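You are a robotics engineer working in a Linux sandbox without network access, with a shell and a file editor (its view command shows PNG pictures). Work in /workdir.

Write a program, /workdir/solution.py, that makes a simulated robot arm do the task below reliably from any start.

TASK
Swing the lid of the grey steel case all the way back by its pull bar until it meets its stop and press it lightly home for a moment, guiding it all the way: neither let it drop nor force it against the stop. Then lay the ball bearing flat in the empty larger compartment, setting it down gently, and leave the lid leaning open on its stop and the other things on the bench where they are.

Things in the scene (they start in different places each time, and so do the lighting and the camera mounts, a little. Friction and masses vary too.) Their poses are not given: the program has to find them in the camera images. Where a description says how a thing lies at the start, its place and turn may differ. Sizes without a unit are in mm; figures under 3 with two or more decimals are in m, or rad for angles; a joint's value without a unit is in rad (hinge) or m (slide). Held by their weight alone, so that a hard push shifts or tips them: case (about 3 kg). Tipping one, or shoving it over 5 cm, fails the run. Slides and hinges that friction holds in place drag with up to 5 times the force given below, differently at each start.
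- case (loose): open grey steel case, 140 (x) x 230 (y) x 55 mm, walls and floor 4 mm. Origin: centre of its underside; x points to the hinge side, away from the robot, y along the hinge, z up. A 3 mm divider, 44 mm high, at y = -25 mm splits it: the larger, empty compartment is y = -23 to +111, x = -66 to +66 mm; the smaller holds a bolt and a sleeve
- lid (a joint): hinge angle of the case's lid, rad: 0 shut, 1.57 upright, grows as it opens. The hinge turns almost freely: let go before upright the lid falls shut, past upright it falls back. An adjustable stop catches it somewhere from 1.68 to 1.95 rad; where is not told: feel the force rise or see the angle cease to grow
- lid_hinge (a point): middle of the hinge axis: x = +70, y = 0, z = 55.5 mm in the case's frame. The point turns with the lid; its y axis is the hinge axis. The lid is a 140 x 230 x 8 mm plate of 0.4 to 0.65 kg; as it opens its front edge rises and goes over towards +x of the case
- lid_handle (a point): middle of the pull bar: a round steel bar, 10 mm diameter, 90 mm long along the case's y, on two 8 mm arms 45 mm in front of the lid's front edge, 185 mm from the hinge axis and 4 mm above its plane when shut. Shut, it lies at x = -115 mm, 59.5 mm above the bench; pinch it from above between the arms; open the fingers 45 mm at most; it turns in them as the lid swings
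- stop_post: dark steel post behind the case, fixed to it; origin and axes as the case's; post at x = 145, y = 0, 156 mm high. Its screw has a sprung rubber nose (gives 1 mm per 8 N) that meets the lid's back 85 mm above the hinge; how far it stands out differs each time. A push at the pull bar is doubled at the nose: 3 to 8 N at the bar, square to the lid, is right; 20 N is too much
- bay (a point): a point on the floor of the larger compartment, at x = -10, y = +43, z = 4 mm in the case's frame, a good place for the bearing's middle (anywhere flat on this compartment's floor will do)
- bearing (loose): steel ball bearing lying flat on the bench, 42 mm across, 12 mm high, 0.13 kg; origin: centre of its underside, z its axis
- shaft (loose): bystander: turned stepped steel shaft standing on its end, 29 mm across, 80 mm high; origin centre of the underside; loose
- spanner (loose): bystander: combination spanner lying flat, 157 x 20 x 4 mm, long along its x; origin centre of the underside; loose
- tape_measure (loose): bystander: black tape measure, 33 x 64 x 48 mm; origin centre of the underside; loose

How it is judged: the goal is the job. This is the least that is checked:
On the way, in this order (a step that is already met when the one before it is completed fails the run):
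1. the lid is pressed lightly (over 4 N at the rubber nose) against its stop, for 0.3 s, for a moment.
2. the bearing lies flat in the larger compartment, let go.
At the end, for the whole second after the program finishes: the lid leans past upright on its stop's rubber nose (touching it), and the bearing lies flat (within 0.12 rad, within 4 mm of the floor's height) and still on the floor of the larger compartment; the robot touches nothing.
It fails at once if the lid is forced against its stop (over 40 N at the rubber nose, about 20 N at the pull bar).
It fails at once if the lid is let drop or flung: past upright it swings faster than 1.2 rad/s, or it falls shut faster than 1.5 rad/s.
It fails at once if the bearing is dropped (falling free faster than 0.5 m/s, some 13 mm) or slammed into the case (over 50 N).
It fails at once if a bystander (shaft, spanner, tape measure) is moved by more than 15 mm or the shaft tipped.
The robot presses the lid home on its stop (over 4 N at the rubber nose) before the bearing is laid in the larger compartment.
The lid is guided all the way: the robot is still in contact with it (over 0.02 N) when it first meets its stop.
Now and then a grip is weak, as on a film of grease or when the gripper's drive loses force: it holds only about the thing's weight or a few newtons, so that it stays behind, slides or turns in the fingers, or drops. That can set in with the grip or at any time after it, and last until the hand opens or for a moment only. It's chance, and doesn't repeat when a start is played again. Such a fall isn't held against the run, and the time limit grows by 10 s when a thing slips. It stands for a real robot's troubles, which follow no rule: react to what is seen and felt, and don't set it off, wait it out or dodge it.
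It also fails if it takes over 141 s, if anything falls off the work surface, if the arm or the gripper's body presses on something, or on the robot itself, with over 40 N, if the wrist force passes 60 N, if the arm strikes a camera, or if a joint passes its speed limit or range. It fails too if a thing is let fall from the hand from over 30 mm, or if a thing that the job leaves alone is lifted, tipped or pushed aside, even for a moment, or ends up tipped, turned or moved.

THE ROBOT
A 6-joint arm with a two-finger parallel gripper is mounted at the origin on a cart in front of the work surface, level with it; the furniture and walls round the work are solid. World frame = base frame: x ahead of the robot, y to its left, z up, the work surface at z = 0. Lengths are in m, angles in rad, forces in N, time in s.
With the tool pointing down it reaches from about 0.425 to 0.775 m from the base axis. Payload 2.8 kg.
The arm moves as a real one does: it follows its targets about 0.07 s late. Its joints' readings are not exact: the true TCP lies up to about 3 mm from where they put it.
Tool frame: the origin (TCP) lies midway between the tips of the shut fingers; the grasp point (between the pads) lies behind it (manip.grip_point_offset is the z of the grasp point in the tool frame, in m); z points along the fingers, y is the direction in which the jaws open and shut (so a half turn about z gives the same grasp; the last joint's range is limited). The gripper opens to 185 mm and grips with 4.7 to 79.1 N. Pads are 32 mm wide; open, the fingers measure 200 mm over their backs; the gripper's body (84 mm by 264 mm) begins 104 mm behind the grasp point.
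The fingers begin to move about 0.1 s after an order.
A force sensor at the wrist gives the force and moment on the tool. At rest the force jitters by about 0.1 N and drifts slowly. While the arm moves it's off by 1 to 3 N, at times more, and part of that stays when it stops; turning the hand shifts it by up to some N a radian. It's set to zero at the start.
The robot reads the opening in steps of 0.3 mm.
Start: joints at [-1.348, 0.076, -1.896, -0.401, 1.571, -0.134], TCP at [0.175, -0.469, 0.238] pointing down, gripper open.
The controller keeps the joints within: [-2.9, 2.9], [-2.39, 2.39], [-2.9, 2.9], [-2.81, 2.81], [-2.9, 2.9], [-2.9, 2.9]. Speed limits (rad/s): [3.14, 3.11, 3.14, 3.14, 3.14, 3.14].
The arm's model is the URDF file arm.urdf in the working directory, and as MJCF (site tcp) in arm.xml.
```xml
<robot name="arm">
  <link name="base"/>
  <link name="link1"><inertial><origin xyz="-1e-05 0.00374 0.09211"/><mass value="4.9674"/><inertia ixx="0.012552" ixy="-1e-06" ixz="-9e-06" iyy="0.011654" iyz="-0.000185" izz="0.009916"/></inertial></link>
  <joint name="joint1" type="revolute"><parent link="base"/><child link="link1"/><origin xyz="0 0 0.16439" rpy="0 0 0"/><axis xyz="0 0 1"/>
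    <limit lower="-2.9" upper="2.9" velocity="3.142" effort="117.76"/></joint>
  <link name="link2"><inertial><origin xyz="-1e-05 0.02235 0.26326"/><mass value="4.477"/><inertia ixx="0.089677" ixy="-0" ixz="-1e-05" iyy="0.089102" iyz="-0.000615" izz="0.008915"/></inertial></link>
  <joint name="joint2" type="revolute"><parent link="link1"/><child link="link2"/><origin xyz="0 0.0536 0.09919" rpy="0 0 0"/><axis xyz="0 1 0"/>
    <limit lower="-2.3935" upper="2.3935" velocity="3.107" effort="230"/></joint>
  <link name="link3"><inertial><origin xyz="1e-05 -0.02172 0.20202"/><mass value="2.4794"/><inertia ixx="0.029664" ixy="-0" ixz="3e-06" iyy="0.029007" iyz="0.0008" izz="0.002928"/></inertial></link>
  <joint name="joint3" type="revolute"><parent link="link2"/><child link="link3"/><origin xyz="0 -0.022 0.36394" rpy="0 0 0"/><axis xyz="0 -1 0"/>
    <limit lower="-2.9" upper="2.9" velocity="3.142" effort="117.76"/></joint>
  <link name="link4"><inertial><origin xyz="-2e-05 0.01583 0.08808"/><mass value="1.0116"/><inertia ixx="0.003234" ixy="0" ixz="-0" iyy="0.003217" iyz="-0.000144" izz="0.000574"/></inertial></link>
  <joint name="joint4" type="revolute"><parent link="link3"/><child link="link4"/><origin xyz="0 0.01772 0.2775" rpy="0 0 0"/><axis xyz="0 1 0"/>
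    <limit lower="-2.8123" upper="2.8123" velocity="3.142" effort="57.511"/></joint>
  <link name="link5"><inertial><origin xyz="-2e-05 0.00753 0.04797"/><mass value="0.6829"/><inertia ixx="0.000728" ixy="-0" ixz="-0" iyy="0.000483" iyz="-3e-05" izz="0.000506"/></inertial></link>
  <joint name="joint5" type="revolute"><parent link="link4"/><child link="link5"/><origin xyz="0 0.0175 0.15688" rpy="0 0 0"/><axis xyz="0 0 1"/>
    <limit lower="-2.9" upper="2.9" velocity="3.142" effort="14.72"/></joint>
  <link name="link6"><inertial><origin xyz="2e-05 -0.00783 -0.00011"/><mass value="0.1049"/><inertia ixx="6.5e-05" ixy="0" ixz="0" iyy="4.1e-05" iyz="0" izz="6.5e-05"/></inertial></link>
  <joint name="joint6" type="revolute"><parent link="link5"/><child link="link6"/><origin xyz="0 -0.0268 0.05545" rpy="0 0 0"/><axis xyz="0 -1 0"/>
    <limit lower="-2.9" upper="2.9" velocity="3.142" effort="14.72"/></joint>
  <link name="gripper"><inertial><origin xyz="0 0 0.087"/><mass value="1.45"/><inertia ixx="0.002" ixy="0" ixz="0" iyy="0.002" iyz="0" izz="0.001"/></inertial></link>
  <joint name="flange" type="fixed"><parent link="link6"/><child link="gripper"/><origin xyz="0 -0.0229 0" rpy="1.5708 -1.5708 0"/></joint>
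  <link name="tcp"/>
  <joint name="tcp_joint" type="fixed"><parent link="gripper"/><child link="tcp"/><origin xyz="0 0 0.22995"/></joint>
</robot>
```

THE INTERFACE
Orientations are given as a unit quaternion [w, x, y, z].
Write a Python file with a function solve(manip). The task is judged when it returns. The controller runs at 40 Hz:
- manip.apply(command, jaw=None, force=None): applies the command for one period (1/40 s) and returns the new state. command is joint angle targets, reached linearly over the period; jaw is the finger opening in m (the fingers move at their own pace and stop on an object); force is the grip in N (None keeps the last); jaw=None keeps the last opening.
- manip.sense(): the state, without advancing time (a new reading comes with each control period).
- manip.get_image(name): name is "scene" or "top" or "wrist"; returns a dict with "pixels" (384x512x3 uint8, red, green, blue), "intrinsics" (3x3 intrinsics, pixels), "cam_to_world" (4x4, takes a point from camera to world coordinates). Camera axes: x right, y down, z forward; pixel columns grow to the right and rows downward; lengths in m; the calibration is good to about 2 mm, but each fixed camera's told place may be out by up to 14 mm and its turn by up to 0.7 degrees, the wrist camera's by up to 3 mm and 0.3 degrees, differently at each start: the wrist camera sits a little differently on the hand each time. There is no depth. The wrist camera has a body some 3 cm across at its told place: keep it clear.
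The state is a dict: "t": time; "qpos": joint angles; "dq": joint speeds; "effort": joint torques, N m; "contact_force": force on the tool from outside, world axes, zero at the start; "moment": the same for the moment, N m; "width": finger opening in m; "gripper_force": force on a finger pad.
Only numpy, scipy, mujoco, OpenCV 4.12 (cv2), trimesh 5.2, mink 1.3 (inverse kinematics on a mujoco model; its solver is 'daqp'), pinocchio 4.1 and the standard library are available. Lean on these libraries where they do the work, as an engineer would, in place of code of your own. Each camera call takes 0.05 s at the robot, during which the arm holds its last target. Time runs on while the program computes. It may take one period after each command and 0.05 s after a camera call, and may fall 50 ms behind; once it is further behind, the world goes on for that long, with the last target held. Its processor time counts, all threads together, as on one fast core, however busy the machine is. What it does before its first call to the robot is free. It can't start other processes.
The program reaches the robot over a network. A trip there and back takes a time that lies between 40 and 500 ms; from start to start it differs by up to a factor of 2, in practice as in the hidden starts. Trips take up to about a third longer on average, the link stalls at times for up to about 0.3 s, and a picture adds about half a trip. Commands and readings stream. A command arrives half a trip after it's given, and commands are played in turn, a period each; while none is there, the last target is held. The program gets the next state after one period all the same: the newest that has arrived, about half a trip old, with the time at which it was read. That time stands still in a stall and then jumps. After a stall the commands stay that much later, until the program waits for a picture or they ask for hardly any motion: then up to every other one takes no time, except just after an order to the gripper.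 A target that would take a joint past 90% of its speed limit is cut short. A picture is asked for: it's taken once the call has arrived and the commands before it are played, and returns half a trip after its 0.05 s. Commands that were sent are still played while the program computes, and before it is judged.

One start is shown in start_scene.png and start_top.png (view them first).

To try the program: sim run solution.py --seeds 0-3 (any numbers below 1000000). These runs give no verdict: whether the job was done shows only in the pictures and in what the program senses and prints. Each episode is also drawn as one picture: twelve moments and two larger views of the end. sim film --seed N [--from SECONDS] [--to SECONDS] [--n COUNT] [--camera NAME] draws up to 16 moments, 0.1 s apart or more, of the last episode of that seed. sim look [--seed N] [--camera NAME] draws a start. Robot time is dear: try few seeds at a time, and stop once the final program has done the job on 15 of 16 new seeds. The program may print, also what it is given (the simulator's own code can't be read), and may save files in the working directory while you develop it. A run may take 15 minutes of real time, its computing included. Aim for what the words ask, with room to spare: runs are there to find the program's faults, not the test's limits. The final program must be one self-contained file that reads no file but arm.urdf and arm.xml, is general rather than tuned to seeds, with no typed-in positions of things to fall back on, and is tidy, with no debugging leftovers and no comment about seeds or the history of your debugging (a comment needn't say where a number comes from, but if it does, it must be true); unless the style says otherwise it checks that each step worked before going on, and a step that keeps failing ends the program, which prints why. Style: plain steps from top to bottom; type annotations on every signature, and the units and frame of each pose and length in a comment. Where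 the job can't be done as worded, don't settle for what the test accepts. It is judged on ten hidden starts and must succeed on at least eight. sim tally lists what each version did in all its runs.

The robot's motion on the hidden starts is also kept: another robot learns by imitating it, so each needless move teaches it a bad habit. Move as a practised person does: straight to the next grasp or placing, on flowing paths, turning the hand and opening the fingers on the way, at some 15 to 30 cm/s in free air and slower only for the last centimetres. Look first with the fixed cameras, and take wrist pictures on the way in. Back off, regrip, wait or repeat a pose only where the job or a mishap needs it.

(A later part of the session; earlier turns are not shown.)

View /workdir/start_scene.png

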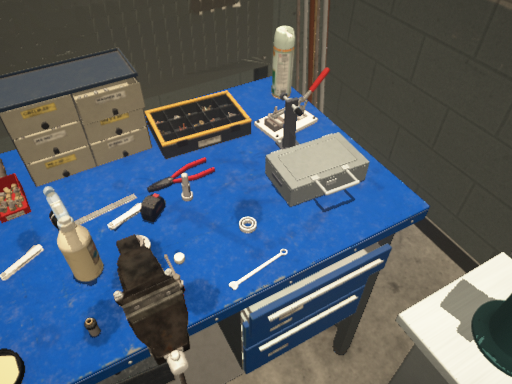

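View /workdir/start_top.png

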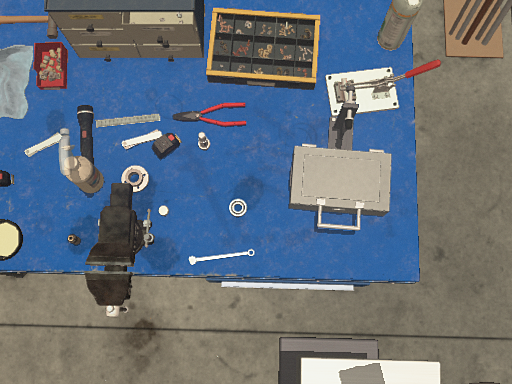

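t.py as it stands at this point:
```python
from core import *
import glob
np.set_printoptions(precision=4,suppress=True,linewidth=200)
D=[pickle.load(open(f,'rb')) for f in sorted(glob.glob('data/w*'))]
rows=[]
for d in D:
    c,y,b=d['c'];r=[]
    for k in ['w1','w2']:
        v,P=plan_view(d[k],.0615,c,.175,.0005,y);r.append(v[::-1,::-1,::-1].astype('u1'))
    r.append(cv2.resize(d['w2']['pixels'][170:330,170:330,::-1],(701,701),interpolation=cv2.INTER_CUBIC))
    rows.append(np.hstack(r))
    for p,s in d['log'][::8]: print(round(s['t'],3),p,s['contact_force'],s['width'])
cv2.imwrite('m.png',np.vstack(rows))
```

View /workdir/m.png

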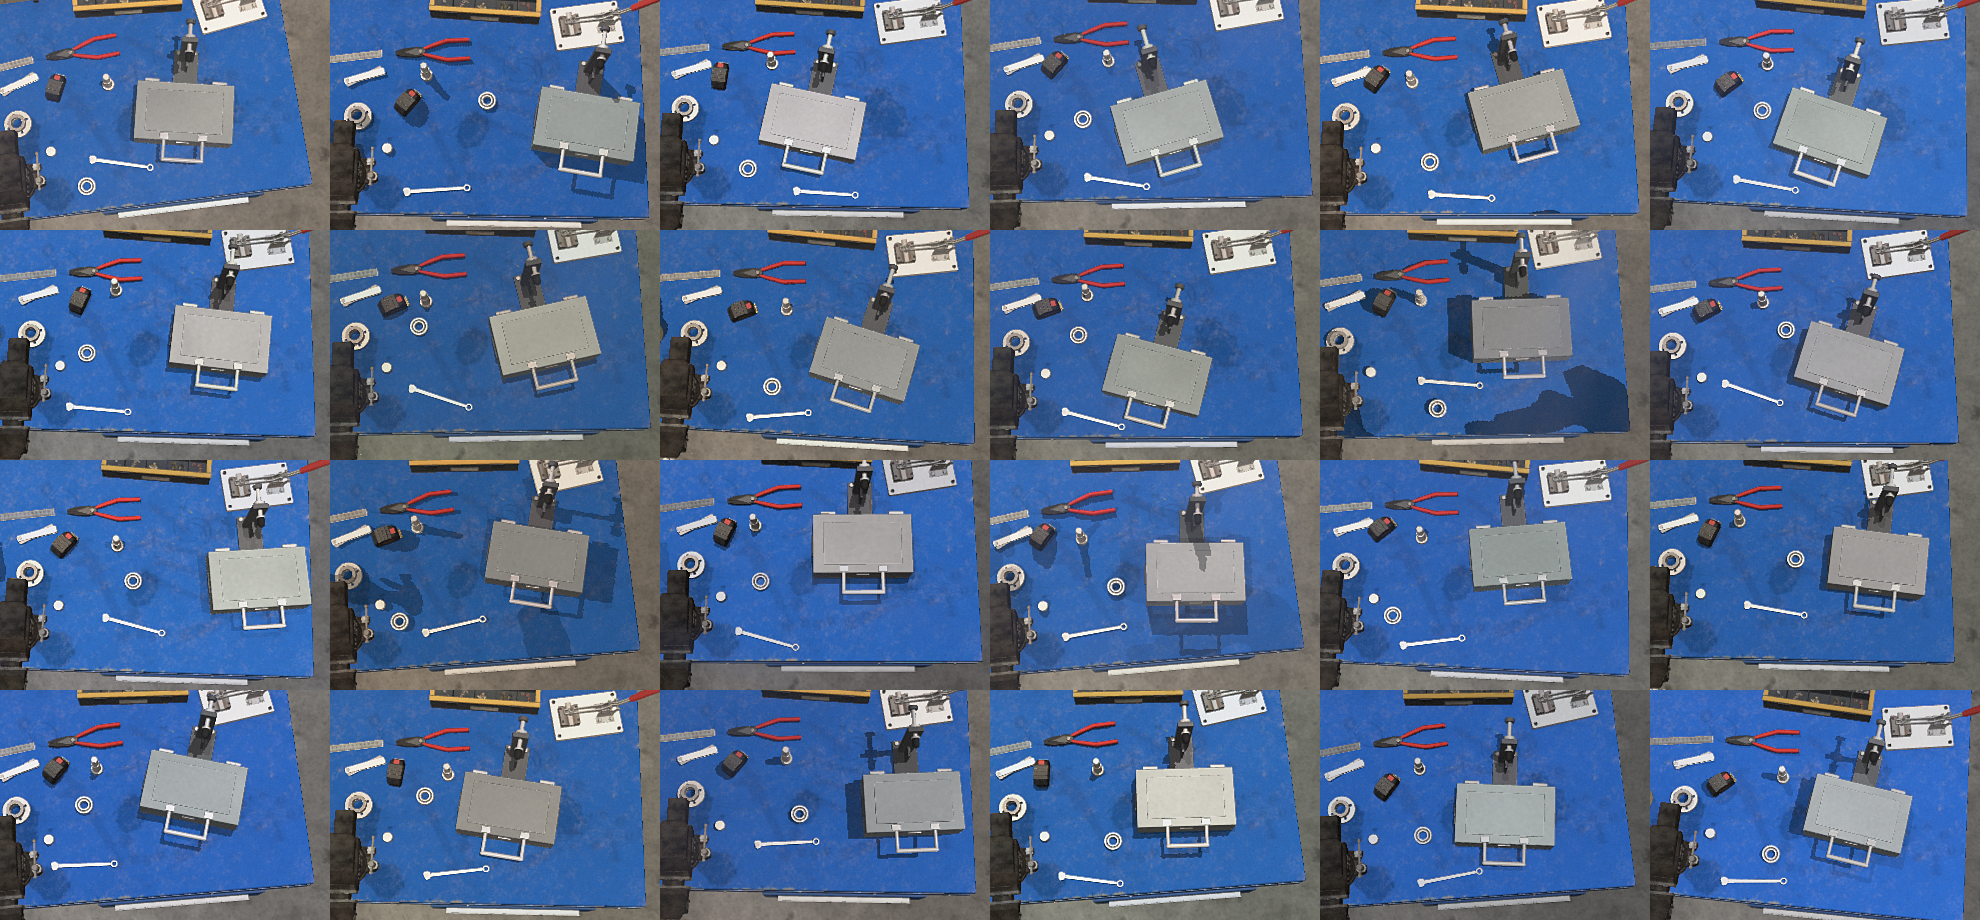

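```bash
cd /workdir; cat > t.py <<'E'
import numpy as np,pickle,glob,cv2
d=pickle.load(open(glob.glob('data/p2*')[0],'rb'))
a=cv2.resize(d['top']['pixels'][90:330,30:210,::-1],None,fx=4,fy=4,interpolation=cv2.INTER_CUBIC)
b=cv2.resize(d['scene']['pixels'][144:384,50:230,::-1],None,fx=4,fy=4,interpolation=cv2.INTER_CUBIC)
cv2.imwrite('m.png',np.hstack([a,b]))
E
python t.py
cat > solution.py <<'E'
"""Open the steel case's lid onto its stop, then lay the ball bearing in the larger compartment.

Units are m, rad, N and s. Frames:
  world  the robot's base frame, bench at z = 0
  case   origin under the case's middle, x towards the hinge, y along it, z up
  tool   origin between the fingertips, z along the fingers, y along the jaws' travel
The hand always points straight down, so a *pose* is [x, y, z, yaw]: the TCP and the heading of
the tool's x axis (the side that carries the camera).
"""
from __future__ import annotations

from dataclasses import dataclass
from typing import Any, Callable, Sequence

import cv2
import mink
import mujoco
import numpy as np
from scipy.interpolate import BSpline
from scipy.ndimage import gaussian_filter1d, map_coordinates, uniform_filter1d
from scipy.optimize import least_squares

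Array = np.ndarray
Picture = dict[str, Any]

# The case (case frame, m; lid angles in rad).
CASE_HALF = (0.070, 0.115)
WALL_TOP = 0.055
LID_TOP = 0.0635
HINGE = np.array([0.070, 0.0, 0.0555])
BAR_REACH, BAR_RISE = 0.185, 0.004  # bar from the hinge axis: along the lid, square to it
BAR_SHUT = HINGE + [-BAR_REACH, 0.0, BAR_RISE]
BAR_WIDTH = 0.010
STOP_FIRST, STOP_LAST = 1.68, 1.95
STOP_STIFFNESS = 1700.0  # N/m at the bar: the nose's 8 N/mm through the lid's lever
BAY = np.array([-0.024, 0.043, 0.004])  # where the bearing goes: the camera clears the lid there
BAY_HALF = (0.066, 0.067)  # half size of the larger compartment ...
BAY_MIDDLE = (0.0, 0.044)  # ... and its middle
BEARING_RADIUS, BEARING_HEIGHT = 0.021, 0.012

# Handling (m, N).
BAR_JAW, BEARING_JAW = 0.036, 0.060  # finger openings on the way in
BAR_DEPTH = 0.018  # the fingertips reach this far below the bar's axis
TIP_HEIGHT = 0.004  # fingertips above the bearing's underside
CARRY_HEIGHT = 0.100  # TCP height at which the gripper's body passes over the open lid's plate
GRIP_FORCE = 12.0
PRESS_FORCE = 5.5  # at the bar, square to the lid
TRIES = 4

# Motion.
PERIOD = 1 / 40  # s
FREE_SPEED = 0.28  # m/s
ACCELERATION = 0.8  # m/s^2
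TURN_RADIUS = 0.13  # m of path that one rad of hand turn counts as


class Failure(Exception):
    """A step that cannot be done; the message says why."""


# ---------------------------------------------------------------- geometry

def turn(yaw: float) -> Array:
    """Rotation matrix about z by yaw (rad)."""
    c, s = np.cos(yaw), np.sin(yaw)
    return np.array([[c, -s, 0.0], [s, c, 0.0], [0.0, 0.0, 1.0]])


def tool_axes(yaw: float) -> Array:
    """Rotation from tool to world for a hand that points down with this heading (rad)."""
    return turn(yaw) @ np.diag([1.0, -1.0, -1.0])


@dataclass(frozen=True)
class Case:
    """Where the case stands: origin (world, m) and heading of its x axis (rad)."""

    origin: Array
    yaw: float

    def to_world(self, points: Array | Sequence[float]) -> Array:
        """Case-frame points to world points (m)."""
        return np.asarray(points) @ turn(self.yaw).T + self.origin

    def to_case(self, points: Array) -> Array:
        """World points to case-frame points (m)."""
        return (points - self.origin) @ turn(self.yaw)

    def pose(self, point: Array | Sequence[float], yaw: float = np.pi / 2) -> Array:
        """World pose from a case-frame point (m) and heading (rad; default: jaws across the bar)."""
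        return np.append(self.to_world(point), self.yaw + yaw)


def lid_axes(angle: float) -> Array:
    """Rotation from the lid to the case at this lid angle (rad); they coincide when it is shut."""
    c, s = np.cos(angle), np.sin(angle)
    return np.array([[c, 0.0, s], [0.0, 1.0, 0.0], [-s, 0.0, c]])


def bar_pose(case: Case, angle: float) -> Array:
    """World pose of the hand that holds the bar with the lid at this angle (rad)."""
    return case.pose(HINGE + lid_axes(angle) @ (BAR_SHUT - HINGE) - [0.0, 0.0, BAR_DEPTH])


def lid_angle(case: Case, tcp: Array) -> float:
    """Lid angle (rad) that goes with a TCP position (world, m) while the bar is held."""
    x, _, z = case.to_case(tcp) + [0.0, 0.0, BAR_DEPTH] - HINGE
    return float(np.arctan2(z, -x) - np.arctan2(BAR_RISE, BAR_REACH))


def raised(pose: Array, height: float) -> Array:
    """The same pose with the TCP at another height (world, m)."""
    return np.array([pose[0], pose[1], height, pose[3]])


def box_points(low: Sequence[float], high: Sequence[float], counts: Sequence[int]) -> Array:
    """A grid of points that fills the box between two corners (m, any frame)."""
    axes = [np.linspace(a, b, n) for a, b, n in zip(low, high, counts)]
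    return np.stack(np.meshgrid(*axes), axis=-1).reshape(-1, 3)


def box_distance(points: Array, low: Sequence[float], high: Sequence[float]) -> float:
    """Least distance (m) from the points to a box in the same frame; negative inside it."""
    out = np.maximum(np.asarray(low) - points, points - np.asarray(high))
    return float(np.min(np.linalg.norm(np.maximum(out, 0), axis=1) + np.minimum(out.max(axis=1), 0)))


def finger_points(jaw: float) -> Array:
    """Points (tool frame, m) of the lower part of both fingers at this opening (m)."""
    finger = box_points((-0.016, jaw / 2, -0.05), (0.016, jaw / 2 + 0.010, 0.0), (5, 2, 3))
    return np.vstack([finger, finger * [1, -1, 1]])


def case_clearance(case: Case, angle: float, pose: Array, jaw: float) -> float:
    """Gap (m) between the hand at a world pose and the case with its lid open by angle (rad)."""
    body = box_points((-0.042, -0.132, -0.200), (0.042, 0.132, -0.115), (5, 15, 4))
    camera = box_points((0.058, -0.029, -0.226), (0.089, 0.002, -0.196), (2, 2, 2))
    hand = case.to_case(np.vstack([body, camera, finger_points(jaw)]) @ tool_axes(pose[3]).T + pose[:3])
    on_lid = (hand - HINGE) @ lid_axes(angle)
    x, y = CASE_HALF
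    fixed = [((-x, -y, -1), (-x + 0.004, y, WALL_TOP)), ((x - 0.004, -y, -1), (x, y, WALL_TOP)),
             ((-x, -y, -1), (x, -y + 0.004, WALL_TOP)), ((-x, y - 0.004, -1), (x, y, WALL_TOP)),
             ((-x, -0.027, -1), (x, -0.023, 0.048)), ((0.120, -0.020, -1), (0.200, 0.020, 0.156))]
    hinged = [((-2 * x, -y, 0.0), (0.0, y, 0.008)), ((-0.190, -0.050, -0.001), (-2 * x, 0.050, 0.009))]
    return min([box_distance(hand, *box) for box in fixed] + [box_distance(on_lid, *box) for box in hinged])


def curve(poses: Sequence[Array]) -> Array:
    """A smooth path of poses from the first to the last that rounds off the ones between."""
    degree = min(2, len(poses) - 1)
    knots = np.r_[[0.0] * degree, np.linspace(0, 1, len(poses) - degree + 1), [1.0] * degree]
    return BSpline(knots, np.array(poses), degree)(np.linspace(0, 1, 240))


# ---------------------------------------------------------------- the arm

class Arm:
    """Streams hand poses to the robot and keeps the readings that come back."""

    def __init__(self, manip: Any) -> None:
        self.manip = manip
        model = mujoco.MjModel.from_xml_path("arm.xml")
        self.commanded, self.measured = mink.Configuration(model), mink.Configuration(model)
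        self.task = mink.FrameTask("tcp", "site", position_cost=1.0, orientation_cost=1.0)
        self.state = manip.sense()
        self.commanded.update(self.state["qpos"])
        start = self.commanded.get_transform_frame_to_world("tcp", "site").as_matrix()
        self.pose = np.append(start[:3, 3], np.arctan2(start[1, 0], start[0, 0]))  # last commanded, world
        self.camera_shift = 0.0  # m along the wrist camera's x axis: its true place less its told one

    @property
    def tcp(self) -> Array:
        """TCP position (world, m) in the newest reading."""
        self.measured.update(self.state["qpos"])
        return self.measured.get_transform_frame_to_world("tcp", "site").translation()

    @property
    def width(self) -> float:
        """Finger opening (m) in the newest reading."""
        return self.state["width"]

    def step(self, pose: Array, jaw: float | None = None) -> None:
        """Command a world pose, and a finger opening (m) if given, for one period."""
        rotation = mink.SO3.from_matrix(tool_axes(pose[3]))
        self.task.set_target(mink.SE3.from_rotation_and_translation(rotation, pose[:3]))
        for _ in range(2):
            self.commanded.integrate_inplace(mink.solve_ik(self.commanded, [self.task], 1.0, "daqp", 1e-6), 1.0)
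        if np.linalg.norm(self.task.compute_error(self.commanded)) > 0.002:
            raise Failure(f"the pose {np.round(pose, 3)} is out of reach")
        self.pose = np.array(pose)
        self.state = self.manip.apply(self.commanded.q, jaw, GRIP_FORCE)
        if np.linalg.norm(self.state["contact_force"]) > 45.0:
            raise Failure("the hand has run into something")

    def follow(self, path: Array, speed: float | Array = FREE_SPEED, jaw: float | None = None,
               trouble: Callable[[], bool] | None = None) -> bool:
        """Move along a path of world poses within a speed limit (m/s, one or one per pose).

        Brakes on the path and returns False as soon as trouble() says so.
        """
        steps = np.linalg.norm(np.diff(path, axis=0) * [1, 1, 1, TURN_RADIUS], axis=1) + 1e-9
        length = np.r_[0.0, np.cumsum(steps)]
        limit = np.broadcast_to(speed, length.shape).copy()
        limit[[0, -1]] = 0.0
        limit = np.sqrt(np.min(limit ** 2 + 2 * ACCELERATION * np.abs(length[:, None] - length), axis=1))
        times = np.r_[0.0, np.cumsum(2 * steps / (limit[1:] + limit[:-1]))]
        ticks = np.arange(-PERIOD, times[-1] + 3 * PERIOD, PERIOD)
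        plan = uniform_filter1d(np.interp(ticks, times, length), 5, mode="nearest")

        def go_to(distance: float) -> None:
            """Command the pose this far (m) along the path."""
            self.step(np.array([np.interp(distance, length, column) for column in path.T]), jaw)

        for distance, stride in zip(plan, np.diff(plan, prepend=0.0)):
            go_to(distance)
            if trouble is not None and trouble():
                for onward in np.cumsum(stride * np.linspace(1, 0, 8)[1:]):
                    go_to(distance + onward)
                return False
        return True

    def move(self, poses: Sequence[Array], jaw: float | None = None, end_speed: float = FREE_SPEED,
             trouble: Callable[[], bool] | None = None) -> bool:
        """Flow past world poses to the last one, covering the last 15 mm at end_speed (m/s)."""
        path = curve([self.pose, *poses])
        near = np.linalg.norm(path[:, :3] - path[-1, :3], axis=1) < 0.015
        return self.follow(path, np.where(near, end_speed, FREE_SPEED), jaw, trouble)

    def hold_until(self, done: Callable[[], bool], timeout: float, jaw: float | None = None) -> bool:
        """Keep still until done() or for timeout (s); returns done()."""
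        for _ in range(round(timeout / PERIOD)):
            if done():
                return True
            self.step(self.pose, jaw)
        return done()

    def grip(self, width: float) -> bool:
        """Close the fingers; True once they squeeze something of about this width (m)."""
        self.hold_until(lambda: self.width < width / 2 or (
            self.state["gripper_force"] > GRIP_FORCE / 2 and self.width < width + 0.002), 1.5, jaw=0.0)
        return abs(self.width - width) < 0.004

    def release(self, jaw: float) -> None:
        """Ease the fingers off what they hold and open them to jaw (m)."""
        start = self.width
        for share in np.linspace(0, 1, 14) ** 2:
            self.step(self.pose, start - 0.001 + share * (jaw - start + 0.001))
        if not self.hold_until(lambda: self.width > min(start + 0.002, jaw - 0.002), 2.0):
            raise Failure("the fingers do not open")

    def wrist_picture(self) -> Picture:
        """A wrist picture whose camera pose is corrected for the mount's sideways error."""
        picture = dict(self.manip.get_image("wrist"))
        self.state = self.manip.sense()
        picture["hidden"] = hand_mask(picture, self.pose, self.width)
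        return shifted(picture, self.camera_shift)


# ---------------------------------------------------------------- vision

def project(picture: Picture, points: Array) -> Array:
    """Pixel coordinates (column, row) of world points (m)."""
    camera = picture["cam_to_world"]
    rays = (points - camera[:3, 3]) @ camera[:3, :3] @ picture["intrinsics"].T
    return rays[..., :2] / np.maximum(rays[..., 2:], 1e-6)


def shifted(picture: Picture, shift: float) -> Picture:
    """The picture with its camera moved by shift (m) along the camera's x axis."""
    camera = np.array(picture["cam_to_world"])
    camera[:3, 3] += shift * camera[:3, 0]
    return {**picture, "cam_to_world": camera}


def hand_mask(picture: Picture, pose: Array, jaw: float) -> Array:
    """The pixels of a wrist picture that the hand covers, at a world pose and opening (m)."""
    mask = np.zeros(picture["pixels"].shape[:2], np.uint8)
    finger = np.vstack([box_points((-0.019, jaw / 2 - 0.002, 0.002), (0.019, jaw / 2 + 0.010, 0.002), (2, 2, 1)),
                        box_points((-0.019, jaw / 2 - 0.002, -0.12), (0.019, jaw / 2 + 0.018, -0.12), (2, 2, 1))])
    body = box_points((-0.042, -0.132, -0.115), (0.019, 0.132, -0.115), (2, 2, 1))
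    for part in (finger, finger * [1, -1, 1], body):
        corners = project(picture, part @ tool_axes(pose[3]).T + pose[:3])
        cv2.fillConvexPoly(mask, cv2.convexHull(corners.round().astype(np.int32)), 1)
    return mask


def colours_at(picture: Picture, points: Array) -> tuple[Array, Array]:
    """Colours (RGB) seen at a 2-D array of world points (m), and which of them are in view."""
    pixels = project(picture, points).astype(np.float32)
    hidden = picture.get("hidden", np.zeros(picture["pixels"].shape[:2], np.uint8))
    seen = cv2.remap(1 - hidden, pixels, None, cv2.INTER_NEAREST) > 0
    return cv2.remap(picture["pixels"], pixels, None, cv2.INTER_LINEAR).astype(np.float32), seen


def plane_grid(middle: Array | Sequence[float], half: float, cell: float) -> Array:
    """A level square grid of points about middle, with this half size and spacing (all m)."""
    count = round(half / cell)
    x, y = np.meshgrid(*[np.arange(-count, count + 1) * cell] * 2, indexing="ij")
    return np.stack([x, y, np.zeros_like(x)], axis=-1) + middle


def off_bench(colours: Array) -> Array:
    """0 where a colour is the bench's blue, lit or shaded, rising to 1 where it is not."""
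    blueness = (colours[..., 2] - colours[..., 0]) / (colours[..., 2] + colours[..., 0] + 10)
    return np.clip((0.32 - blueness) / 0.17, 0, 1)


def find_case(picture: Picture, near: Array, reach: float, yaws: Array, cell: float) -> Case | None:
    """Match the shut case's outline within reach (m) of near (world, m), on a grid of cell (m)."""
    margin = round(0.17 / cell)
    grid = plane_grid([near[0], near[1], LID_TOP], reach + margin * cell, cell)
    colours, seen = colours_at(picture, grid)
    view = np.where(seen, off_bench(colours), 0.5).astype(np.float32)
    patch = plane_grid([0, 0, 0], margin * cell, cell)
    best, best_score = None, 0.55
    for yaw in yaws:
        x, y, _ = np.moveaxis(patch @ turn(yaw), -1, 0)
        beyond = np.maximum(np.abs(x) - CASE_HALF[0], np.abs(y) - CASE_HALF[1])
        lid, rim = (beyond < 0) & (beyond > -0.025), (beyond > 0) & (beyond < 0.022) & (np.abs(y) > 0.05)
        from_bar = np.where(np.abs(y) < 0.04, np.abs(x - BAR_SHUT[0]), 1.0)
        bar, beside = from_bar < 0.005, (from_bar > 0.007) & (from_bar < 0.016)
        template = 0.8 * (lid / lid.sum() - rim / rim.sum()) + 0.2 * (bar / bar.sum() - beside / beside.sum())
        _, score, _, (column, row) = cv2.minMaxLoc(cv2.matchTemplate(view, template.astype(np.float32), cv2.TM_CCORR))
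        if score > best_score:
            best, best_score = Case(grid[row + margin, column + margin] * [1, 1, 0], float(yaw)), score
    return best


def fit_case(picture: Picture, case: Case) -> Case | None:
    """Refine the shut case's place from the edges of its lid, bar and arms against the bench."""
    x, y = CASE_HALF
    bar_x, _, bar_z = BAR_SHUT
    # Straight edges: first end, last end, outward direction (case frame, m).
    edges = [((-0.06, y, LID_TOP), (0.06, y, LID_TOP), (0, 1, 0))]
    for side in (-1, 1):
        edges += [((x, side * 0.033, LID_TOP), (x, side * 0.056, LID_TOP), (1, 0, 0)),
                  ((x, side * 0.102, LID_TOP), (x, side * 0.112, LID_TOP), (1, 0, 0)),
                  ((bar_x + side * 0.005, -0.036, bar_z), (bar_x + side * 0.005, 0.036, bar_z), (side, 0, 0))]
        edges += [((-0.105, arm + side * 0.004, bar_z), (-0.088, arm + side * 0.004, bar_z), (0, side, 0))
                  for arm in (-0.045, 0.045)]
    points = np.vstack([np.linspace(first, last, 12) for first, last, _ in edges])
    normals = np.repeat([normal for _, _, normal in edges], 12, axis=0).astype(float)
    across = np.linspace(-0.006, 0.006, 49)
    for _ in range(3):
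        colours, seen = colours_at(picture, case.to_world(points[:, None] + across[:, None] * normals[:, None]))
        slope = gaussian_filter1d(colours[..., 2] - colours[..., 0], 2.0, axis=1, order=1)
        peak = slope.argmax(axis=1)
        good = seen.all(axis=1) & (slope.max(axis=1) > 2.5) & (peak > 2) & (peak < len(across) - 3)
        if good.sum() < 50:
            return None
        # Unknowns: shift in x and y (m), turn (rad) and the error in the camera's height (m).
        point, normal = points[good], normals[good]
        sight = point - case.to_case(picture["cam_to_world"][:3, 3])
        effect = np.column_stack([normal[:, :2], np.cross(point, normal)[:, 2],
                                  np.sum(normal * sight, axis=1) / -sight[:, 2]])
        fit = least_squares(lambda change: effect @ change - across[peak[good]], np.zeros(4),
                            jac=lambda _: effect.copy(), loss="cauchy", f_scale=0.0007)
        case = Case(case.to_world([fit.x[0], fit.x[1], 0.0]), case.yaw + fit.x[2])
        camera = np.array(picture["cam_to_world"])
        camera[2, 3] -= fit.x[3]
        picture = {**picture, "cam_to_world": camera}
    return case if np.median(np.abs(fit.fun)) < 0.001 else None


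def mount_error(picture: Picture, pose: Array, jaw: float) -> float:
    """How far (m, along its x axis) the wrist camera sits from its told place, judged by the pads' tips."""
    across = np.linspace(-0.006, 0.006, 49)
    offsets = []
    for side in (-1, 1):
        tip = box_points((-0.010, side * jaw / 2, 0.0), (0.010, side * jaw / 2, 0.0), (9, 1, 1))
        samples = tip[:, None] - side * across[:, None] * [0, 1, 0]
        colours, _ = colours_at(picture, samples @ tool_axes(pose[3]).T + pose[:3])
        light = np.log(colours.max(axis=2) + 20)
        rise = np.median(gaussian_filter1d(light, 2.0, axis=1, order=1), axis=0)
        offsets.append(-side * across[rise.argmax()])
    return -float(np.mean(offsets)) if abs(offsets[0] - offsets[1]) < 0.003 else 0.0


def find_bearing(picture: Picture, near: Array, reach: float, cell: float) -> Array | None:
    """Middle (world, m) of the bearing's underside, if it lies flat within reach (m) of near."""
    margin = round(0.027 / cell)
    grid = plane_grid([near[0], near[1], near[2] + 0.75 * BEARING_HEIGHT], reach + margin * cell, cell)
    colours, seen = colours_at(picture, grid)
    radius = np.linalg.norm(plane_grid([0, 0, 0], margin * cell, cell), axis=-1)
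    # From the middle outwards: bore, bright inner ring, darker seal, bright outer ring, surroundings.
    template = np.interp(radius, [0.008, 0.011, 0.013, 0.015, 0.017, 0.019, 0.020, 0.023],
                         [0.0, 1.0, 1.0, 0.6, 0.6, 1.0, 1.0, 0.0]).astype(np.float32)
    red = np.ascontiguousarray(colours[..., 0])
    scores = cv2.matchTemplate(red, template, cv2.TM_CCOEFF_NORMED) * seen[margin:-margin, margin:-margin]
    _, score, _, (column, row) = cv2.minMaxLoc(scores)
    return np.append(grid[row + margin, column + margin, :2], near[2]) if score > 0.6 else None


def clutter_gaps(picture: Picture, bearing: Array, yaws: Array) -> Array:
    """Per hand heading (world, rad): gap (m) from the open fingers to things round the bearing (world, m)."""
    cell, half = 0.002, 0.08
    grid = plane_grid(bearing, half, cell)
    colours, seen = colours_at(picture, grid)
    clutter = seen & (off_bench(colours) > 0.7) & (np.linalg.norm(grid - bearing, axis=-1) > BEARING_RADIUS + 0.007)
    gaps = cv2.distanceTransform((~clutter).astype(np.uint8), cv2.DIST_L2, 5) * cell
    spots = [(finger_points(BEARING_JAW) @ tool_axes(yaw).T)[:, :2].T for yaw in yaws]
    return np.array([map_coordinates(gaps, (spot + half) / cell, order=1).min() for spot in spots])
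E
cat > t2.py <<'E'
from solution import *
import glob,pickle,time
np.set_printoptions(precision=4,suppress=True,linewidth=200)
_ml=cv2.minMaxLoc;S=[]
def ml(x):
    r=_ml(x);S.append(r[1]);return r
cv2.minMaxLoc=ml
def sc():
    v=round(max(S),2);S.clear();return v
base=pickle.load(open(glob.glob('data/p0*')[0],'rb'))
for f in sorted(glob.glob('pics/look*')):
    p={**base['top'],'pixels':cv2.imread(f)[...,::-1].copy()};t=time.time()
    print(find_case(p,np.array([.55,.1]),.3,np.arange(-.7,.71,.05),.005),sc(),find_bearing(p,np.array([.5,.15,0]),.4,.002),sc(),round(time.time()-t,3))
for f in sorted(glob.glob('data/p*')):
  for k in ['top','scene']:
    p=pickle.load(open(f,'rb'))[k]
    print(k,find_case(p,np.array([.55,.1]),.3,np.arange(-.7,.71,.05),.005),sc(),find_bearing(p,np.array([.5,.15,0]),.4,.002),sc())
for f in sorted(glob.glob('data/w*')):
    d=pickle.load(open(f,'rb'));c,y,b=d['c'];C=Case(np.r_[c,0],y)
    for k,pose in [('w1',C.pose([-.09,0,.2])),('w2',C.pose([-.115,0,.12]))]:
        p=dict(d[k]);p['hidden']=hand_mask(p,pose,.04);t=time.time()
        c1=find_case(p,c,.05,y+np.arange(-.12,.121,.03),.003);print(k,c1,sc(),fit_case(p,c1),mount_error(p,pose,.0399),time.time()-t)
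    p=dict(d['w3']);pose=np.r_[b,.11,y+np.pi/2];p['hidden']=hand_mask(p,pose,.07);print(b,find_bearing(p,np.r_[b,0],.05,.001),sc(),mount_error(p,pose,.07))
E
python t2.py
```

View /workdir/m.png

```text
Case(origin=array([0.54 , 0.145, 0.   ]), yaw=0.2500000000000009) 0.81 [0.426 0.364 0.   ] 0.95 0.171
Case(origin=array([0.49, 0.2 , 0.  ]), yaw=-0.34999999999999964) 0.83 [0.552 0.358 0.   ] 0.95 0.12
Case(origin=array([0.54, 0.1 , 0.  ]), yaw=-0.14999999999999947) 0.81 [0.522 0.42  0.   ] 0.94 0.097
Case(origin=array([0.55 , 0.115, 0.   ]), yaw=0.20000000000000084) 0.75 [0.588 0.416 0.   ] 0.96 0.116
Case(origin=array([0.495, 0.14 , 0.   ]), yaw=-0.2999999999999996) 0.86 [0.44  0.358 0.   ] 0.92 0.102
Case(origin=array([0.46 , 0.225, 0.   ]), yaw=-0.24999999999999956) 0.87 [0.566 0.416 0.   ] 0.93 0.083
Case(origin=array([0.565, 0.145, 0.   ]), yaw=6.661338147750939e-16) 0.81 [0.386 0.346 0.   ] 0.92 0.083
Case(origin=array([0.485, 0.155, 0.   ]), yaw=-0.2999999999999996) 0.84 [0.578 0.3   0.   ] 0.94 0.077
Case(origin=array([0.52, 0.02, 0.  ]), yaw=0.10000000000000075) 0.72 [0.526 0.308 0.   ] 0.95 0.074
Case(origin=array([0.57, 0.13, 0.  ]), yaw=-0.14999999999999947) 0.8 [0.43 0.46 0.  ] 0.91 0.082
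Case(origin=array([0.6  , 0.145, 0.   ]), yaw=6.661338147750939e-16) 0.77 [0.526 0.388 0.   ] 0.94 0.104
Case(origin=array([0.535, 0.14 , 0.   ]), yaw=6.661338147750939e-16) 0.84 [0.512 0.326 0.   ] 0.96 0.106
Case(origin=array([0.58, 0.15, 0.  ]), yaw=0.05000000000000071) 0.84 [0.444 0.454 0.   ] 0.92 0.114
Case(origin=array([0.56 , 0.085, 0.   ]), yaw=-0.14999999999999947) 0.82 [0.58  0.278 0.   ] 0.93 0.101
Case(origin=array([0.57 , 0.165, 0.   ]), yaw=-0.1999999999999995) 0.82 [0.542 0.428 0.   ] 0.94 0.089
Case(origin=array([0.52, 0.2 , 0.  ]), yaw=-0.14999999999999947) 0.85 [0.564 0.4   0.   ] 0.94 0.121
Case(origin=array([0.535, 0.03 , 0.   ]), yaw=0.05000000000000071) 0.83 [0.518 0.292 0.   ] 0.94 0.115
Case(origin=array([0.545, 0.16 , 0.   ]), yaw=6.661338147750939e-16) 0.84 [0.452 0.332 0.   ] 0.9 0.11
Case(origin=array([0.505, 0.185, 0.   ]), yaw=-0.04999999999999938) 0.87 [0.468 0.382 0.   ] 0.9 0.107
Case(origin=array([0.51 , 0.135, 0.   ]), yaw=-0.24999999999999956) 0.83 [0.422 0.338 0.   ] 0.95 0.1
Case(origin=array([0.535, 0.185, 0.   ]), yaw=-0.04999999999999938) 0.86 [0.37 0.42 0.  ] 0.92 0.107
Case(origin=array([0.505, 0.025, 0.   ]), yaw=-0.14999999999999947) 0.76 [0.576 0.25  0.   ] 0.95 0.118
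Case(origin=array([0.515, 0.26 , 0.   ]), yaw=-0.1999999999999995) 0.88 [0.412 0.416 0.   ] 0.94 0.096
Case(origin=array([0.51 , 0.205, 0.   ]), yaw=0.2500000000000009) 0.82 [0.532 0.406 0.   ] 0.95 0.097
top Case(origin=array([0.575, 0.155, 0.   ]), yaw=0.05000000000000071) 0.85 [0.564 0.348 0.   ] 0.96
scene None 0.52 [0.566 0.364 0.   ] 0.88
top Case(origin=array([0.53 , 0.075, 0.   ]), yaw=-0.24999999999999956) 0.84 [0.55  0.422 0.   ] 0.96
scene Case(origin=array([0.51, 0.11, 0.  ]), yaw=-0.24999999999999956) 0.55 [0.526 0.432 0.   ] 0.86
top Case(origin=array([0.515, 0.155, 0.   ]), yaw=0.30000000000000093) 0.84 [0.512 0.374 0.   ] 0.94
scene Case(origin=array([0.525, 0.145, 0.   ]), yaw=0.2500000000000009) 0.62 [0.526 0.36  0.   ] 0.88
top Case(origin=array([0.515, 0.105, 0.   ]), yaw=-0.2999999999999996) 0.86 [0.542 0.308 0.   ] 0.95
scene Case(origin=array([0.5  , 0.105, 0.   ]), yaw=-0.2999999999999996) 0.61 [0.528 0.304 0.   ] 0.87
w1 Case(origin=array([0.522, 0.135, 0.   ]), yaw=0.2800000000000009) 0.61 Case(origin=array([0.5235, 0.1336, 0.    ]), yaw=np.float64(0.27157841188470017)) 0.0035000000000000005 0.0842583179473877
Traceback (most recent call last):
  File "/workdir/t2.py", line 22, in <module>
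    c1=find_case(p,c,.05,y+np.arange(-.12,.121,.03),.003);print(k,c1,sc(),fit_case(p,c1),mount_error(p,pose,.0399),time.time()-t)
                                                                          ~~~~~~~~^^^^^^
  File "/workdir/solution.py", line 345, in fit_case
    colours, seen = colours_at(picture, case.to_world(points[:, None] + across[:, None] * normals[:, None]))
                                        ^^^^^^^^^^^^^
AttributeError: 'NoneType' object has no attribute 'to_world'
```

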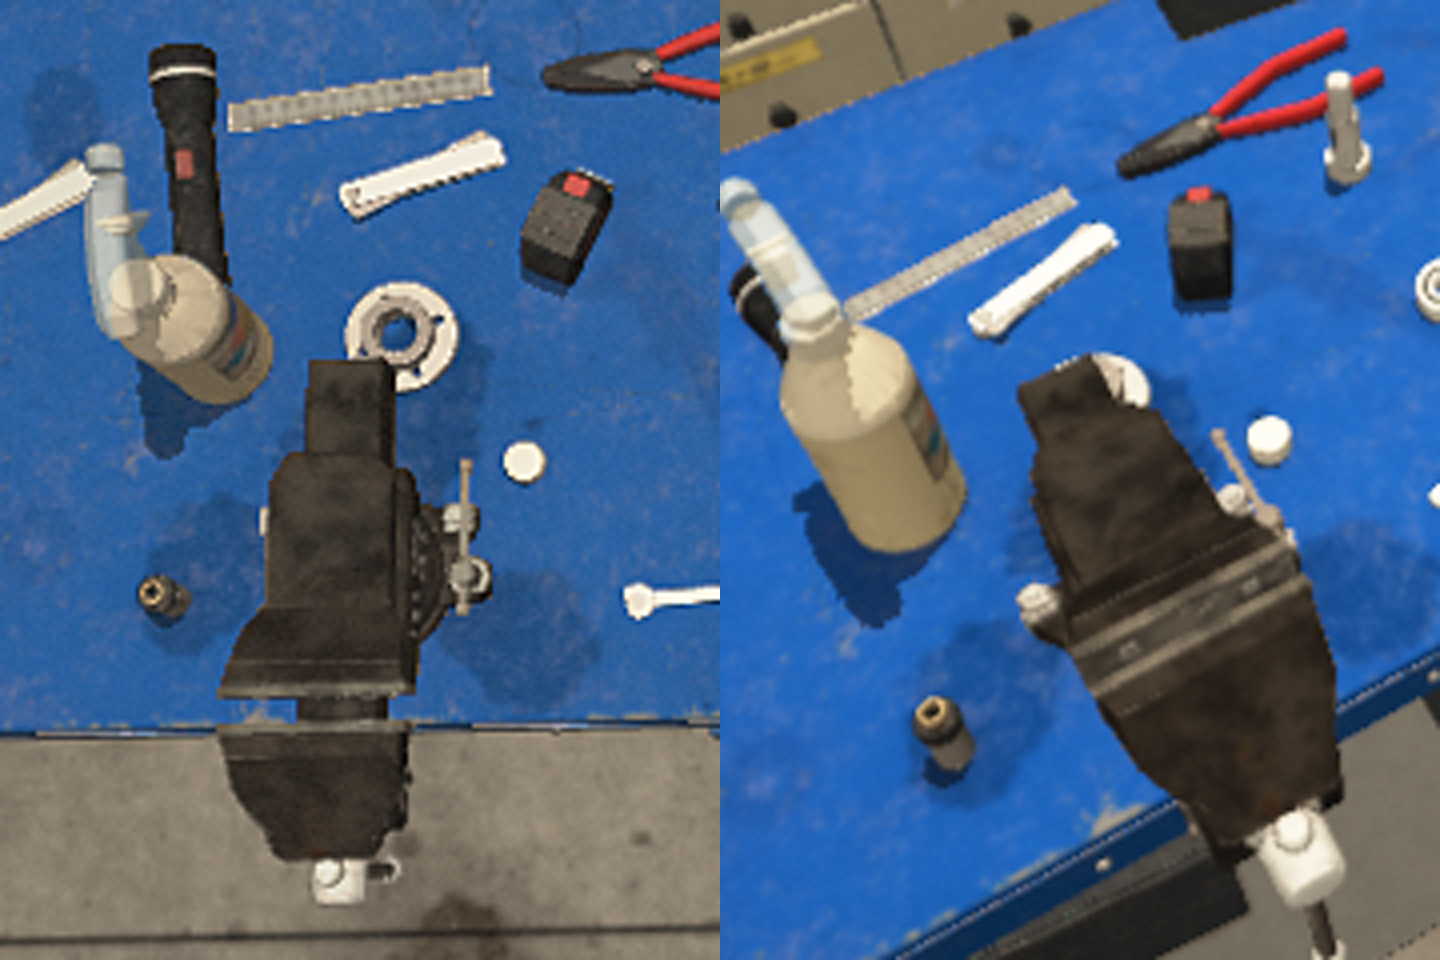

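```bash
cd /workdir; cat > t.py <<'E'
import numpy as np,pickle,glob,cv2
d=pickle.load(open(glob.glob('data/p2*')[0],'rb'))
P=[d[k]['intrinsics']@np.linalg.inv(d[k]['cam_to_world'])[:3] for k in ['top','scene']]
for a,b in [((412,690),(1295,540)),((465,463),(1220,435)),((392,362),(1092,357)),((100,155),(738,190))]:
    X=cv2.triangulatePoints(*P,np.array(a)/4+(30,90),(np.array(b)-(720,0))/4+(50,144));print((X[:3]/X[3]).ravel())
E
python t.py; sed -i 's/best, best_score = None, 0.55/best, best_score = None, 0.4/' solution.py; python t2.py | tail -6
```

```text
[0.32745274 0.53945104 0.16668092]
[0.45904473 0.53178396 0.0719811 ]
[0.51239621 0.56870508 0.10183854]
[0.59597609 0.68829304 0.21975905]
w1 Case(origin=array([0.522, 0.135, 0.   ]), yaw=0.2800000000000009) 0.61 Case(origin=array([0.5235, 0.1336, 0.    ]), yaw=np.float64(0.27157841188470017)) 0.0035000000000000005 0.05628395080566406
w2 Case(origin=array([0.522, 0.138, 0.   ]), yaw=0.31000000000000094) 0.55 Case(origin=array([0.5237, 0.1339, 0.    ]), yaw=np.float64(0.27233055830207764)) 0.0008749999999999999 0.03924727439880371
[0.51  0.374] [0.522 0.355 0.   ] 0.91 0.0006250000000000001
w1 Case(origin=array([0.513, 0.108, 0.   ]), yaw=-0.2799999999999996) 0.7 Case(origin=array([0.5118, 0.106 , 0.    ]), yaw=np.float64(-0.28910234987385053)) 0.0002499999999999998 0.06355929374694824
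w2 Case(origin=array([0.513, 0.108, 0.   ]), yaw=-0.2799999999999996) 0.6 Case(origin=array([0.5124, 0.1058, 0.    ]), yaw=np.float64(-0.28859762152410723)) -0.002625 0.05433797836303711
[0.542 0.308] [0.535 0.308 0.   ] 0.95 -0.0008749999999999999
```

```bash
cd /workdir; python - <<'E'
s=open('solution.py').read()
s=s.replace('''# Handling (m, N).''','''# The wrist camera's told mount: its place (tool frame, m) and its axes (columns, tool frame).
CAMERA_PLACE = np.array([0.0735, -0.0134, -0.211])
CAMERA_AXES = np.array([[0.0, -0.975, -0.2223], [1.0, 0.0, 0.0], [0.0, -0.2223, 0.975]])

# Handling (m, N).''')
s=s.replace("camera = box_points((0.058, -0.029, -0.226), (0.089, 0.002, -0.196), (2, 2, 2))","camera = box_points(CAMERA_PLACE - 0.015, CAMERA_PLACE + 0.015, (2, 2, 2))")
s=s.replace("hand_mask(picture, self.pose, self.width)","hand_mask(picture, self.width)")
s=s.replace('''def hand_mask(picture: Picture, pose: Array, jaw: float) -> Array:
    """The pixels of a wrist picture that the hand covers, at a world pose and opening (m)."""''','''def on_hand(picture: Picture, points: Array) -> Array:
    """World places (m) of tool-frame points (m) at the moment of a wrist picture."""
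    camera = picture["cam_to_world"]
    return (points - CAMERA_PLACE) @ CAMERA_AXES @ camera[:3, :3].T + camera[:3, 3]


def hand_mask(picture: Picture, jaw: float) -> Array:
    """The pixels of a wrist picture that the hand covers at this finger opening (m)."""''')
s=s.replace("project(picture, part @ tool_axes(pose[3]).T + pose[:3])","project(picture, on_hand(picture, part))")
s=s.replace("def mount_error(picture: Picture, pose: Array, jaw: float)","def mount_error(picture: Picture, jaw: float)")
s=s.replace("samples @ tool_axes(pose[3]).T + pose[:3])","on_hand(picture, samples))")
s+='''

# ---------------------------------------------------------------- the steps

def survey(manip: Any) -> tuple[Case, Array, Picture]:
    """Find the case and the bearing (world, m) roughly in a fixed camera; returns its picture too."""
    ahead = np.array([0.55, 0.10, 0.0])  # world, m: the search covers the arm's reach round this
    for camera in ("top", "scene", "top"):
        picture = manip.get_image(camera)
        case = find_case(picture, ahead, 0.30, np.arange(-0.7, 0.71, 0.05), 0.005)
        bearing = find_bearing(picture, ahead, 0.42, 0.002)
        if case is not None and bearing is not None:
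            return case, bearing, picture
    raise Failure("the fixed cameras do not show both the shut case and the bearing")


def measure_case(arm: Arm, rough: Case, via: Array) -> Case:
    """Come in over the bar past a world pose and locate the shut case in a wrist picture."""
    arm.move([via, rough.pose((-0.108, -0.015, 0.165))], jaw=BAR_JAW)
    for _ in range(TRIES):
        picture = arm.wrist_picture()
        error = mount_error(picture, arm.width)
        arm.camera_shift += error - arm.camera_shift
        picture = shifted(picture, error)
        case = find_case(picture, rough.origin, 0.05, rough.yaw + np.arange(-0.12, 0.13, 0.04), 0.003)
        case = case and fit_case(picture, case)
        if case is not None:
            return case
        arm.move([arm.pose + [0.0, 0.0, 0.02, 0.0]])
    raise Failure("the wrist camera does not show the shut case")


def take_bar(arm: Arm, case: Case, angle: float) -> bool:
    """Come down on the bar, the lid being at this angle (rad), and pinch it."""
    grasp = bar_pose(case, angle)
    arm.move([raised(grasp, (arm.pose[2] + 2 * grasp[2]) / 3 + 0.02), grasp], jaw=BAR_JAW, end_speed=0.10)
    return arm.grip(BAR_WIDTH)


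def swing_lid(arm: Arm, case: Case) -> bool:
    """Lead the bar round the hinge to just short of the earliest stop; False if it is lost."""
    angles = np.linspace(0.0, STOP_FIRST - 0.06, 240)
    rate = np.interp(angles, [0.0, 0.25, 1.25, 1.55, 1.62], [0.4, 1.0, 1.0, 0.35, 0.1])  # rad/s
    path = np.array([bar_pose(case, angle) for angle in angles])
    return arm.follow(path, rate * BAR_REACH, trouble=lambda: arm.width < BAR_WIDTH / 2)


def press_home(arm: Arm, case: Case) -> bool:
    """Feel for the stop, press on it for a moment and ease off; False if the grip gives way.

    The readings come late, so the command never leads the newest one by more travel than the
    stop would turn into PRESS_FORCE.
    """
    angle = lid_angle(case, arm.pose[:3])
    free = []  # pushes (N) felt while the lid still swings freely
    pressed_since = None
    speed = 0.08  # rad/s
    for _ in range(round(14 / PERIOD)):
        seen = lid_angle(case, arm.tcp)
        push = -float(arm.state["contact_force"] @ turn(case.yaw) @ lid_axes(seen)[:, 2])
        if STOP_FIRST - 0.06 < seen < STOP_FIRST - 0.015:
            free.append(push)
        load = push - np.median(free) if free else 0.0
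        if abs(arm.width - BAR_WIDTH) > 0.005:
            return False
        if seen > STOP_LAST + 0.05:
            raise Failure("the lid meets no stop")
        touch = seen - load / (STOP_STIFFNESS * BAR_REACH)  # rad, where the nose is just touched
        goal = max(touch + PRESS_FORCE / (STOP_STIFFNESS * BAR_REACH), STOP_FIRST - 0.015)
        angle += np.clip(0.5 * (goal - angle), -speed * PERIOD, speed * PERIOD)
        arm.step(bar_pose(case, angle))
        if load < 0.7 * PRESS_FORCE:
            pressed_since = None
        elif pressed_since is None:
            pressed_since = arm.state["t"]
        elif arm.state["t"] - pressed_since > 0.5:
            arm.move([bar_pose(case, touch + 0.002)], end_speed=0.012)
            print(f"pressed home with {load:.1f} N; the stop is at {touch:.3f} rad")
            return True
    return False


def open_lid(arm: Arm, rough: Case) -> tuple[Case, float]:
    """Swing the lid back, press it home and let go; returns the case and the stop's angle (rad)."""
    via = (arm.pose + rough.pose((-0.108, -0.015, 0.24))) / 2
    via[:2] *= 0.52 / np.linalg.norm(via[:2])  # swing round the base, not past it
    for _ in range(TRIES):
        case = measure_case(arm, rough, via)
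        if take_bar(arm, case, 0.0) and swing_lid(arm, case) and press_home(arm, case):
            angle = lid_angle(case, arm.pose[:3])
            arm.release(0.030)
            return case, angle
        raise Failure("lost the bar")
    raise Failure("the bar keeps slipping out of the fingers")


def pick_heading(case: Case, angle: float, bearing: Array, picture: Picture, seen_at: Array) -> float:
    """Hand heading (world, rad) that best clears the case and what picture shows round seen_at (world, m)."""
    turns = np.radians(np.arange(-90, 76, 15))
    yaws = np.pi / 2 + turns
    to_case = np.array([case_clearance(case, angle, np.append(bearing + [0, 0, TIP_HEIGHT], yaw), BEARING_JAW)
                        for yaw in yaws])
    room = np.minimum(to_case, 0.020) + np.minimum(clutter_gaps(picture, seen_at, yaws), 0.008)
    best = np.argmax(room - 0.004 * np.abs(turns) - 0.002 * (turns < 0))
    if to_case[best] < 0.002:
        raise Failure("the bearing lies too close to the case to be gripped")
    return float(yaws[best])


def take_bearing(arm: Arm, rough: Array) -> bool:
    """From above the bearing's rough place (world, m), locate it, come down and grip it."""
    bearing = find_bearing(arm.wrist_picture(), rough, 0.04, 0.001)
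    if bearing is None:
        return False
    grasp = np.append(bearing + [0, 0, TIP_HEIGHT], arm.pose[3])
    arm.move([raised(grasp, 0.07), grasp], jaw=BEARING_JAW, end_speed=0.06)
    return arm.grip(2 * BEARING_RADIUS)


def lay_bearing(arm: Arm, case: Case) -> bool:
    """Carry the bearing into the larger compartment and set it down; False if it is lost."""
    def lost() -> bool:
        """The fingers have closed on nothing."""
        return arm.width < 1.5 * BEARING_RADIUS

    start = case.to_case(arm.pose[:3])
    down = case.pose(BAY + [0, 0, TIP_HEIGHT], 0.0)
    front = case.pose((min(start[0], -0.045), max(start[1] * 0.6, 0.15), CARRY_HEIGHT + 0.01), 0.0)
    if not arm.move([raised(arm.pose, CARRY_HEIGHT + 0.01), front, raised(down, CARRY_HEIGHT),
                     raised(down, down[2] + 0.004)], end_speed=0.04, trouble=lost):
        return False
    free = []
    for _ in range(round(4 / PERIOD)):
        above = arm.tcp[2] - down[2]
        lift = arm.state["contact_force"][2]
        if lost():
            return False
        if above > 0.003:
            free.append(lift)
        elif lift - np.median(free[-6:]) > 2.0 or above < -0.003:
            break
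        arm.step(raised(down, max(arm.pose[2] - 0.006 * PERIOD, down[2] + min(above - 0.0015, 0.002))))
    arm.release(0.056)
    return True


def solve(manip: Any) -> None:
    """Do the whole job; prints why if a step cannot be done."""
    try:
        arm = Arm(manip)
        rough_case, rough_bearing, overview = survey(manip)
        case, angle = open_lid(arm, rough_case)
        bearing = rough_bearing + case.origin - rough_case.origin
        yaw = pick_heading(case, angle, bearing, overview, rough_bearing)
        above = np.append(bearing + [0, 0, CARRY_HEIGHT], yaw)
        top = arm.pose[2] + 0.055
        arm.move([raised(arm.pose, top), raised((arm.pose + 3 * above) / 4, top), above], jaw=BEARING_JAW)
        if not (take_bearing(arm, bearing) and lay_bearing(arm, case)):
            raise Failure("lost")
        arm.move([raised(arm.pose, 0.09)])
        print(find_bearing(arm.wrist_picture(), case.to_world(BAY), 0.06, 0.001))
    except Failure as failure:
        print(f"Stopped: {failure}.")
'''
s=s.replace('''        error = mount_error(picture, arm.width)
        arm.camera_shift += error - arm.camera_shift
        picture = shifted(picture, error)
''','''        error = mount_error(picture, arm.width)
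        picture = shifted(picture, error - arm.camera_shift)
        arm.camera_shift = error
''')
open('solution.py','w').write(s)
E
sed -i 's/hand_mask(p,pose,/hand_mask(p,/g; s/mount_error(p,pose,/mount_error(p,/g' t2.py; python t2.py | tail -6
cat > wrap.txt <<'E'

import pickle as _pk, os as _os, time as _tm
_solve=solve
class _Rec:
    def __init__(s,m): s.m=m; s.log=[]; s.pics=[]
    def apply(s,q,jaw=None,force=None):
        st=s.m.apply(q,jaw,force); import sys
        f=sys._getframe(1); names=[]
        while f and len(names)<8: names.append(f.f_code.co_name); f=f.f_back
        s.log.append((np.array(q),jaw,st,names)); return st
    def sense(s): return s.m.sense()
    def get_image(s,n):
        p=s.m.get_image(n); s.pics.append((n,len(s.log),p,s.m.sense())); return p
def solve(manip):
    r=_Rec(manip)
    try: _solve(r)
    finally:
        n=f'data/r{int(_tm.time())%100000}_{_os.getpid()}.pkl'; print(n); _pk.dump((r.log,r.pics),open(n,'wb'))
E
cat > dev.sh <<'E'
cat solution.py wrap.txt > dev.py; sim run dev.py --seeds $1
E
```

```text
w1 Case(origin=array([0.522, 0.135, 0.   ]), yaw=0.2800000000000009) 0.62 Case(origin=array([0.5236, 0.1336, 0.    ]), yaw=np.float64(0.2717213366884086)) 0.0018750000000000001 0.0774388313293457
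w2 Case(origin=array([0.522, 0.138, 0.   ]), yaw=0.31000000000000094) 0.54 Case(origin=array([0.5237, 0.1339, 0.    ]), yaw=np.float64(0.2722937701799094)) 0.001875 0.06746625900268555
[0.51  0.374] [0.522 0.355 0.   ] 0.91 0.001875
w1 Case(origin=array([0.513, 0.108, 0.   ]), yaw=-0.2799999999999996) 0.7 Case(origin=array([0.5118, 0.1059, 0.    ]), yaw=np.float64(-0.28917254636897255)) -0.0008749999999999999 0.06359171867370605
w2 Case(origin=array([0.513, 0.108, 0.   ]), yaw=-0.2799999999999996) 0.6 Case(origin=array([0.5124, 0.1059, 0.    ]), yaw=np.float64(-0.28838808909569874)) -0.001 0.06487846374511719
[0.542 0.308] [0.535 0.308 0.   ] 0.95 -0.0008749999999999999
```

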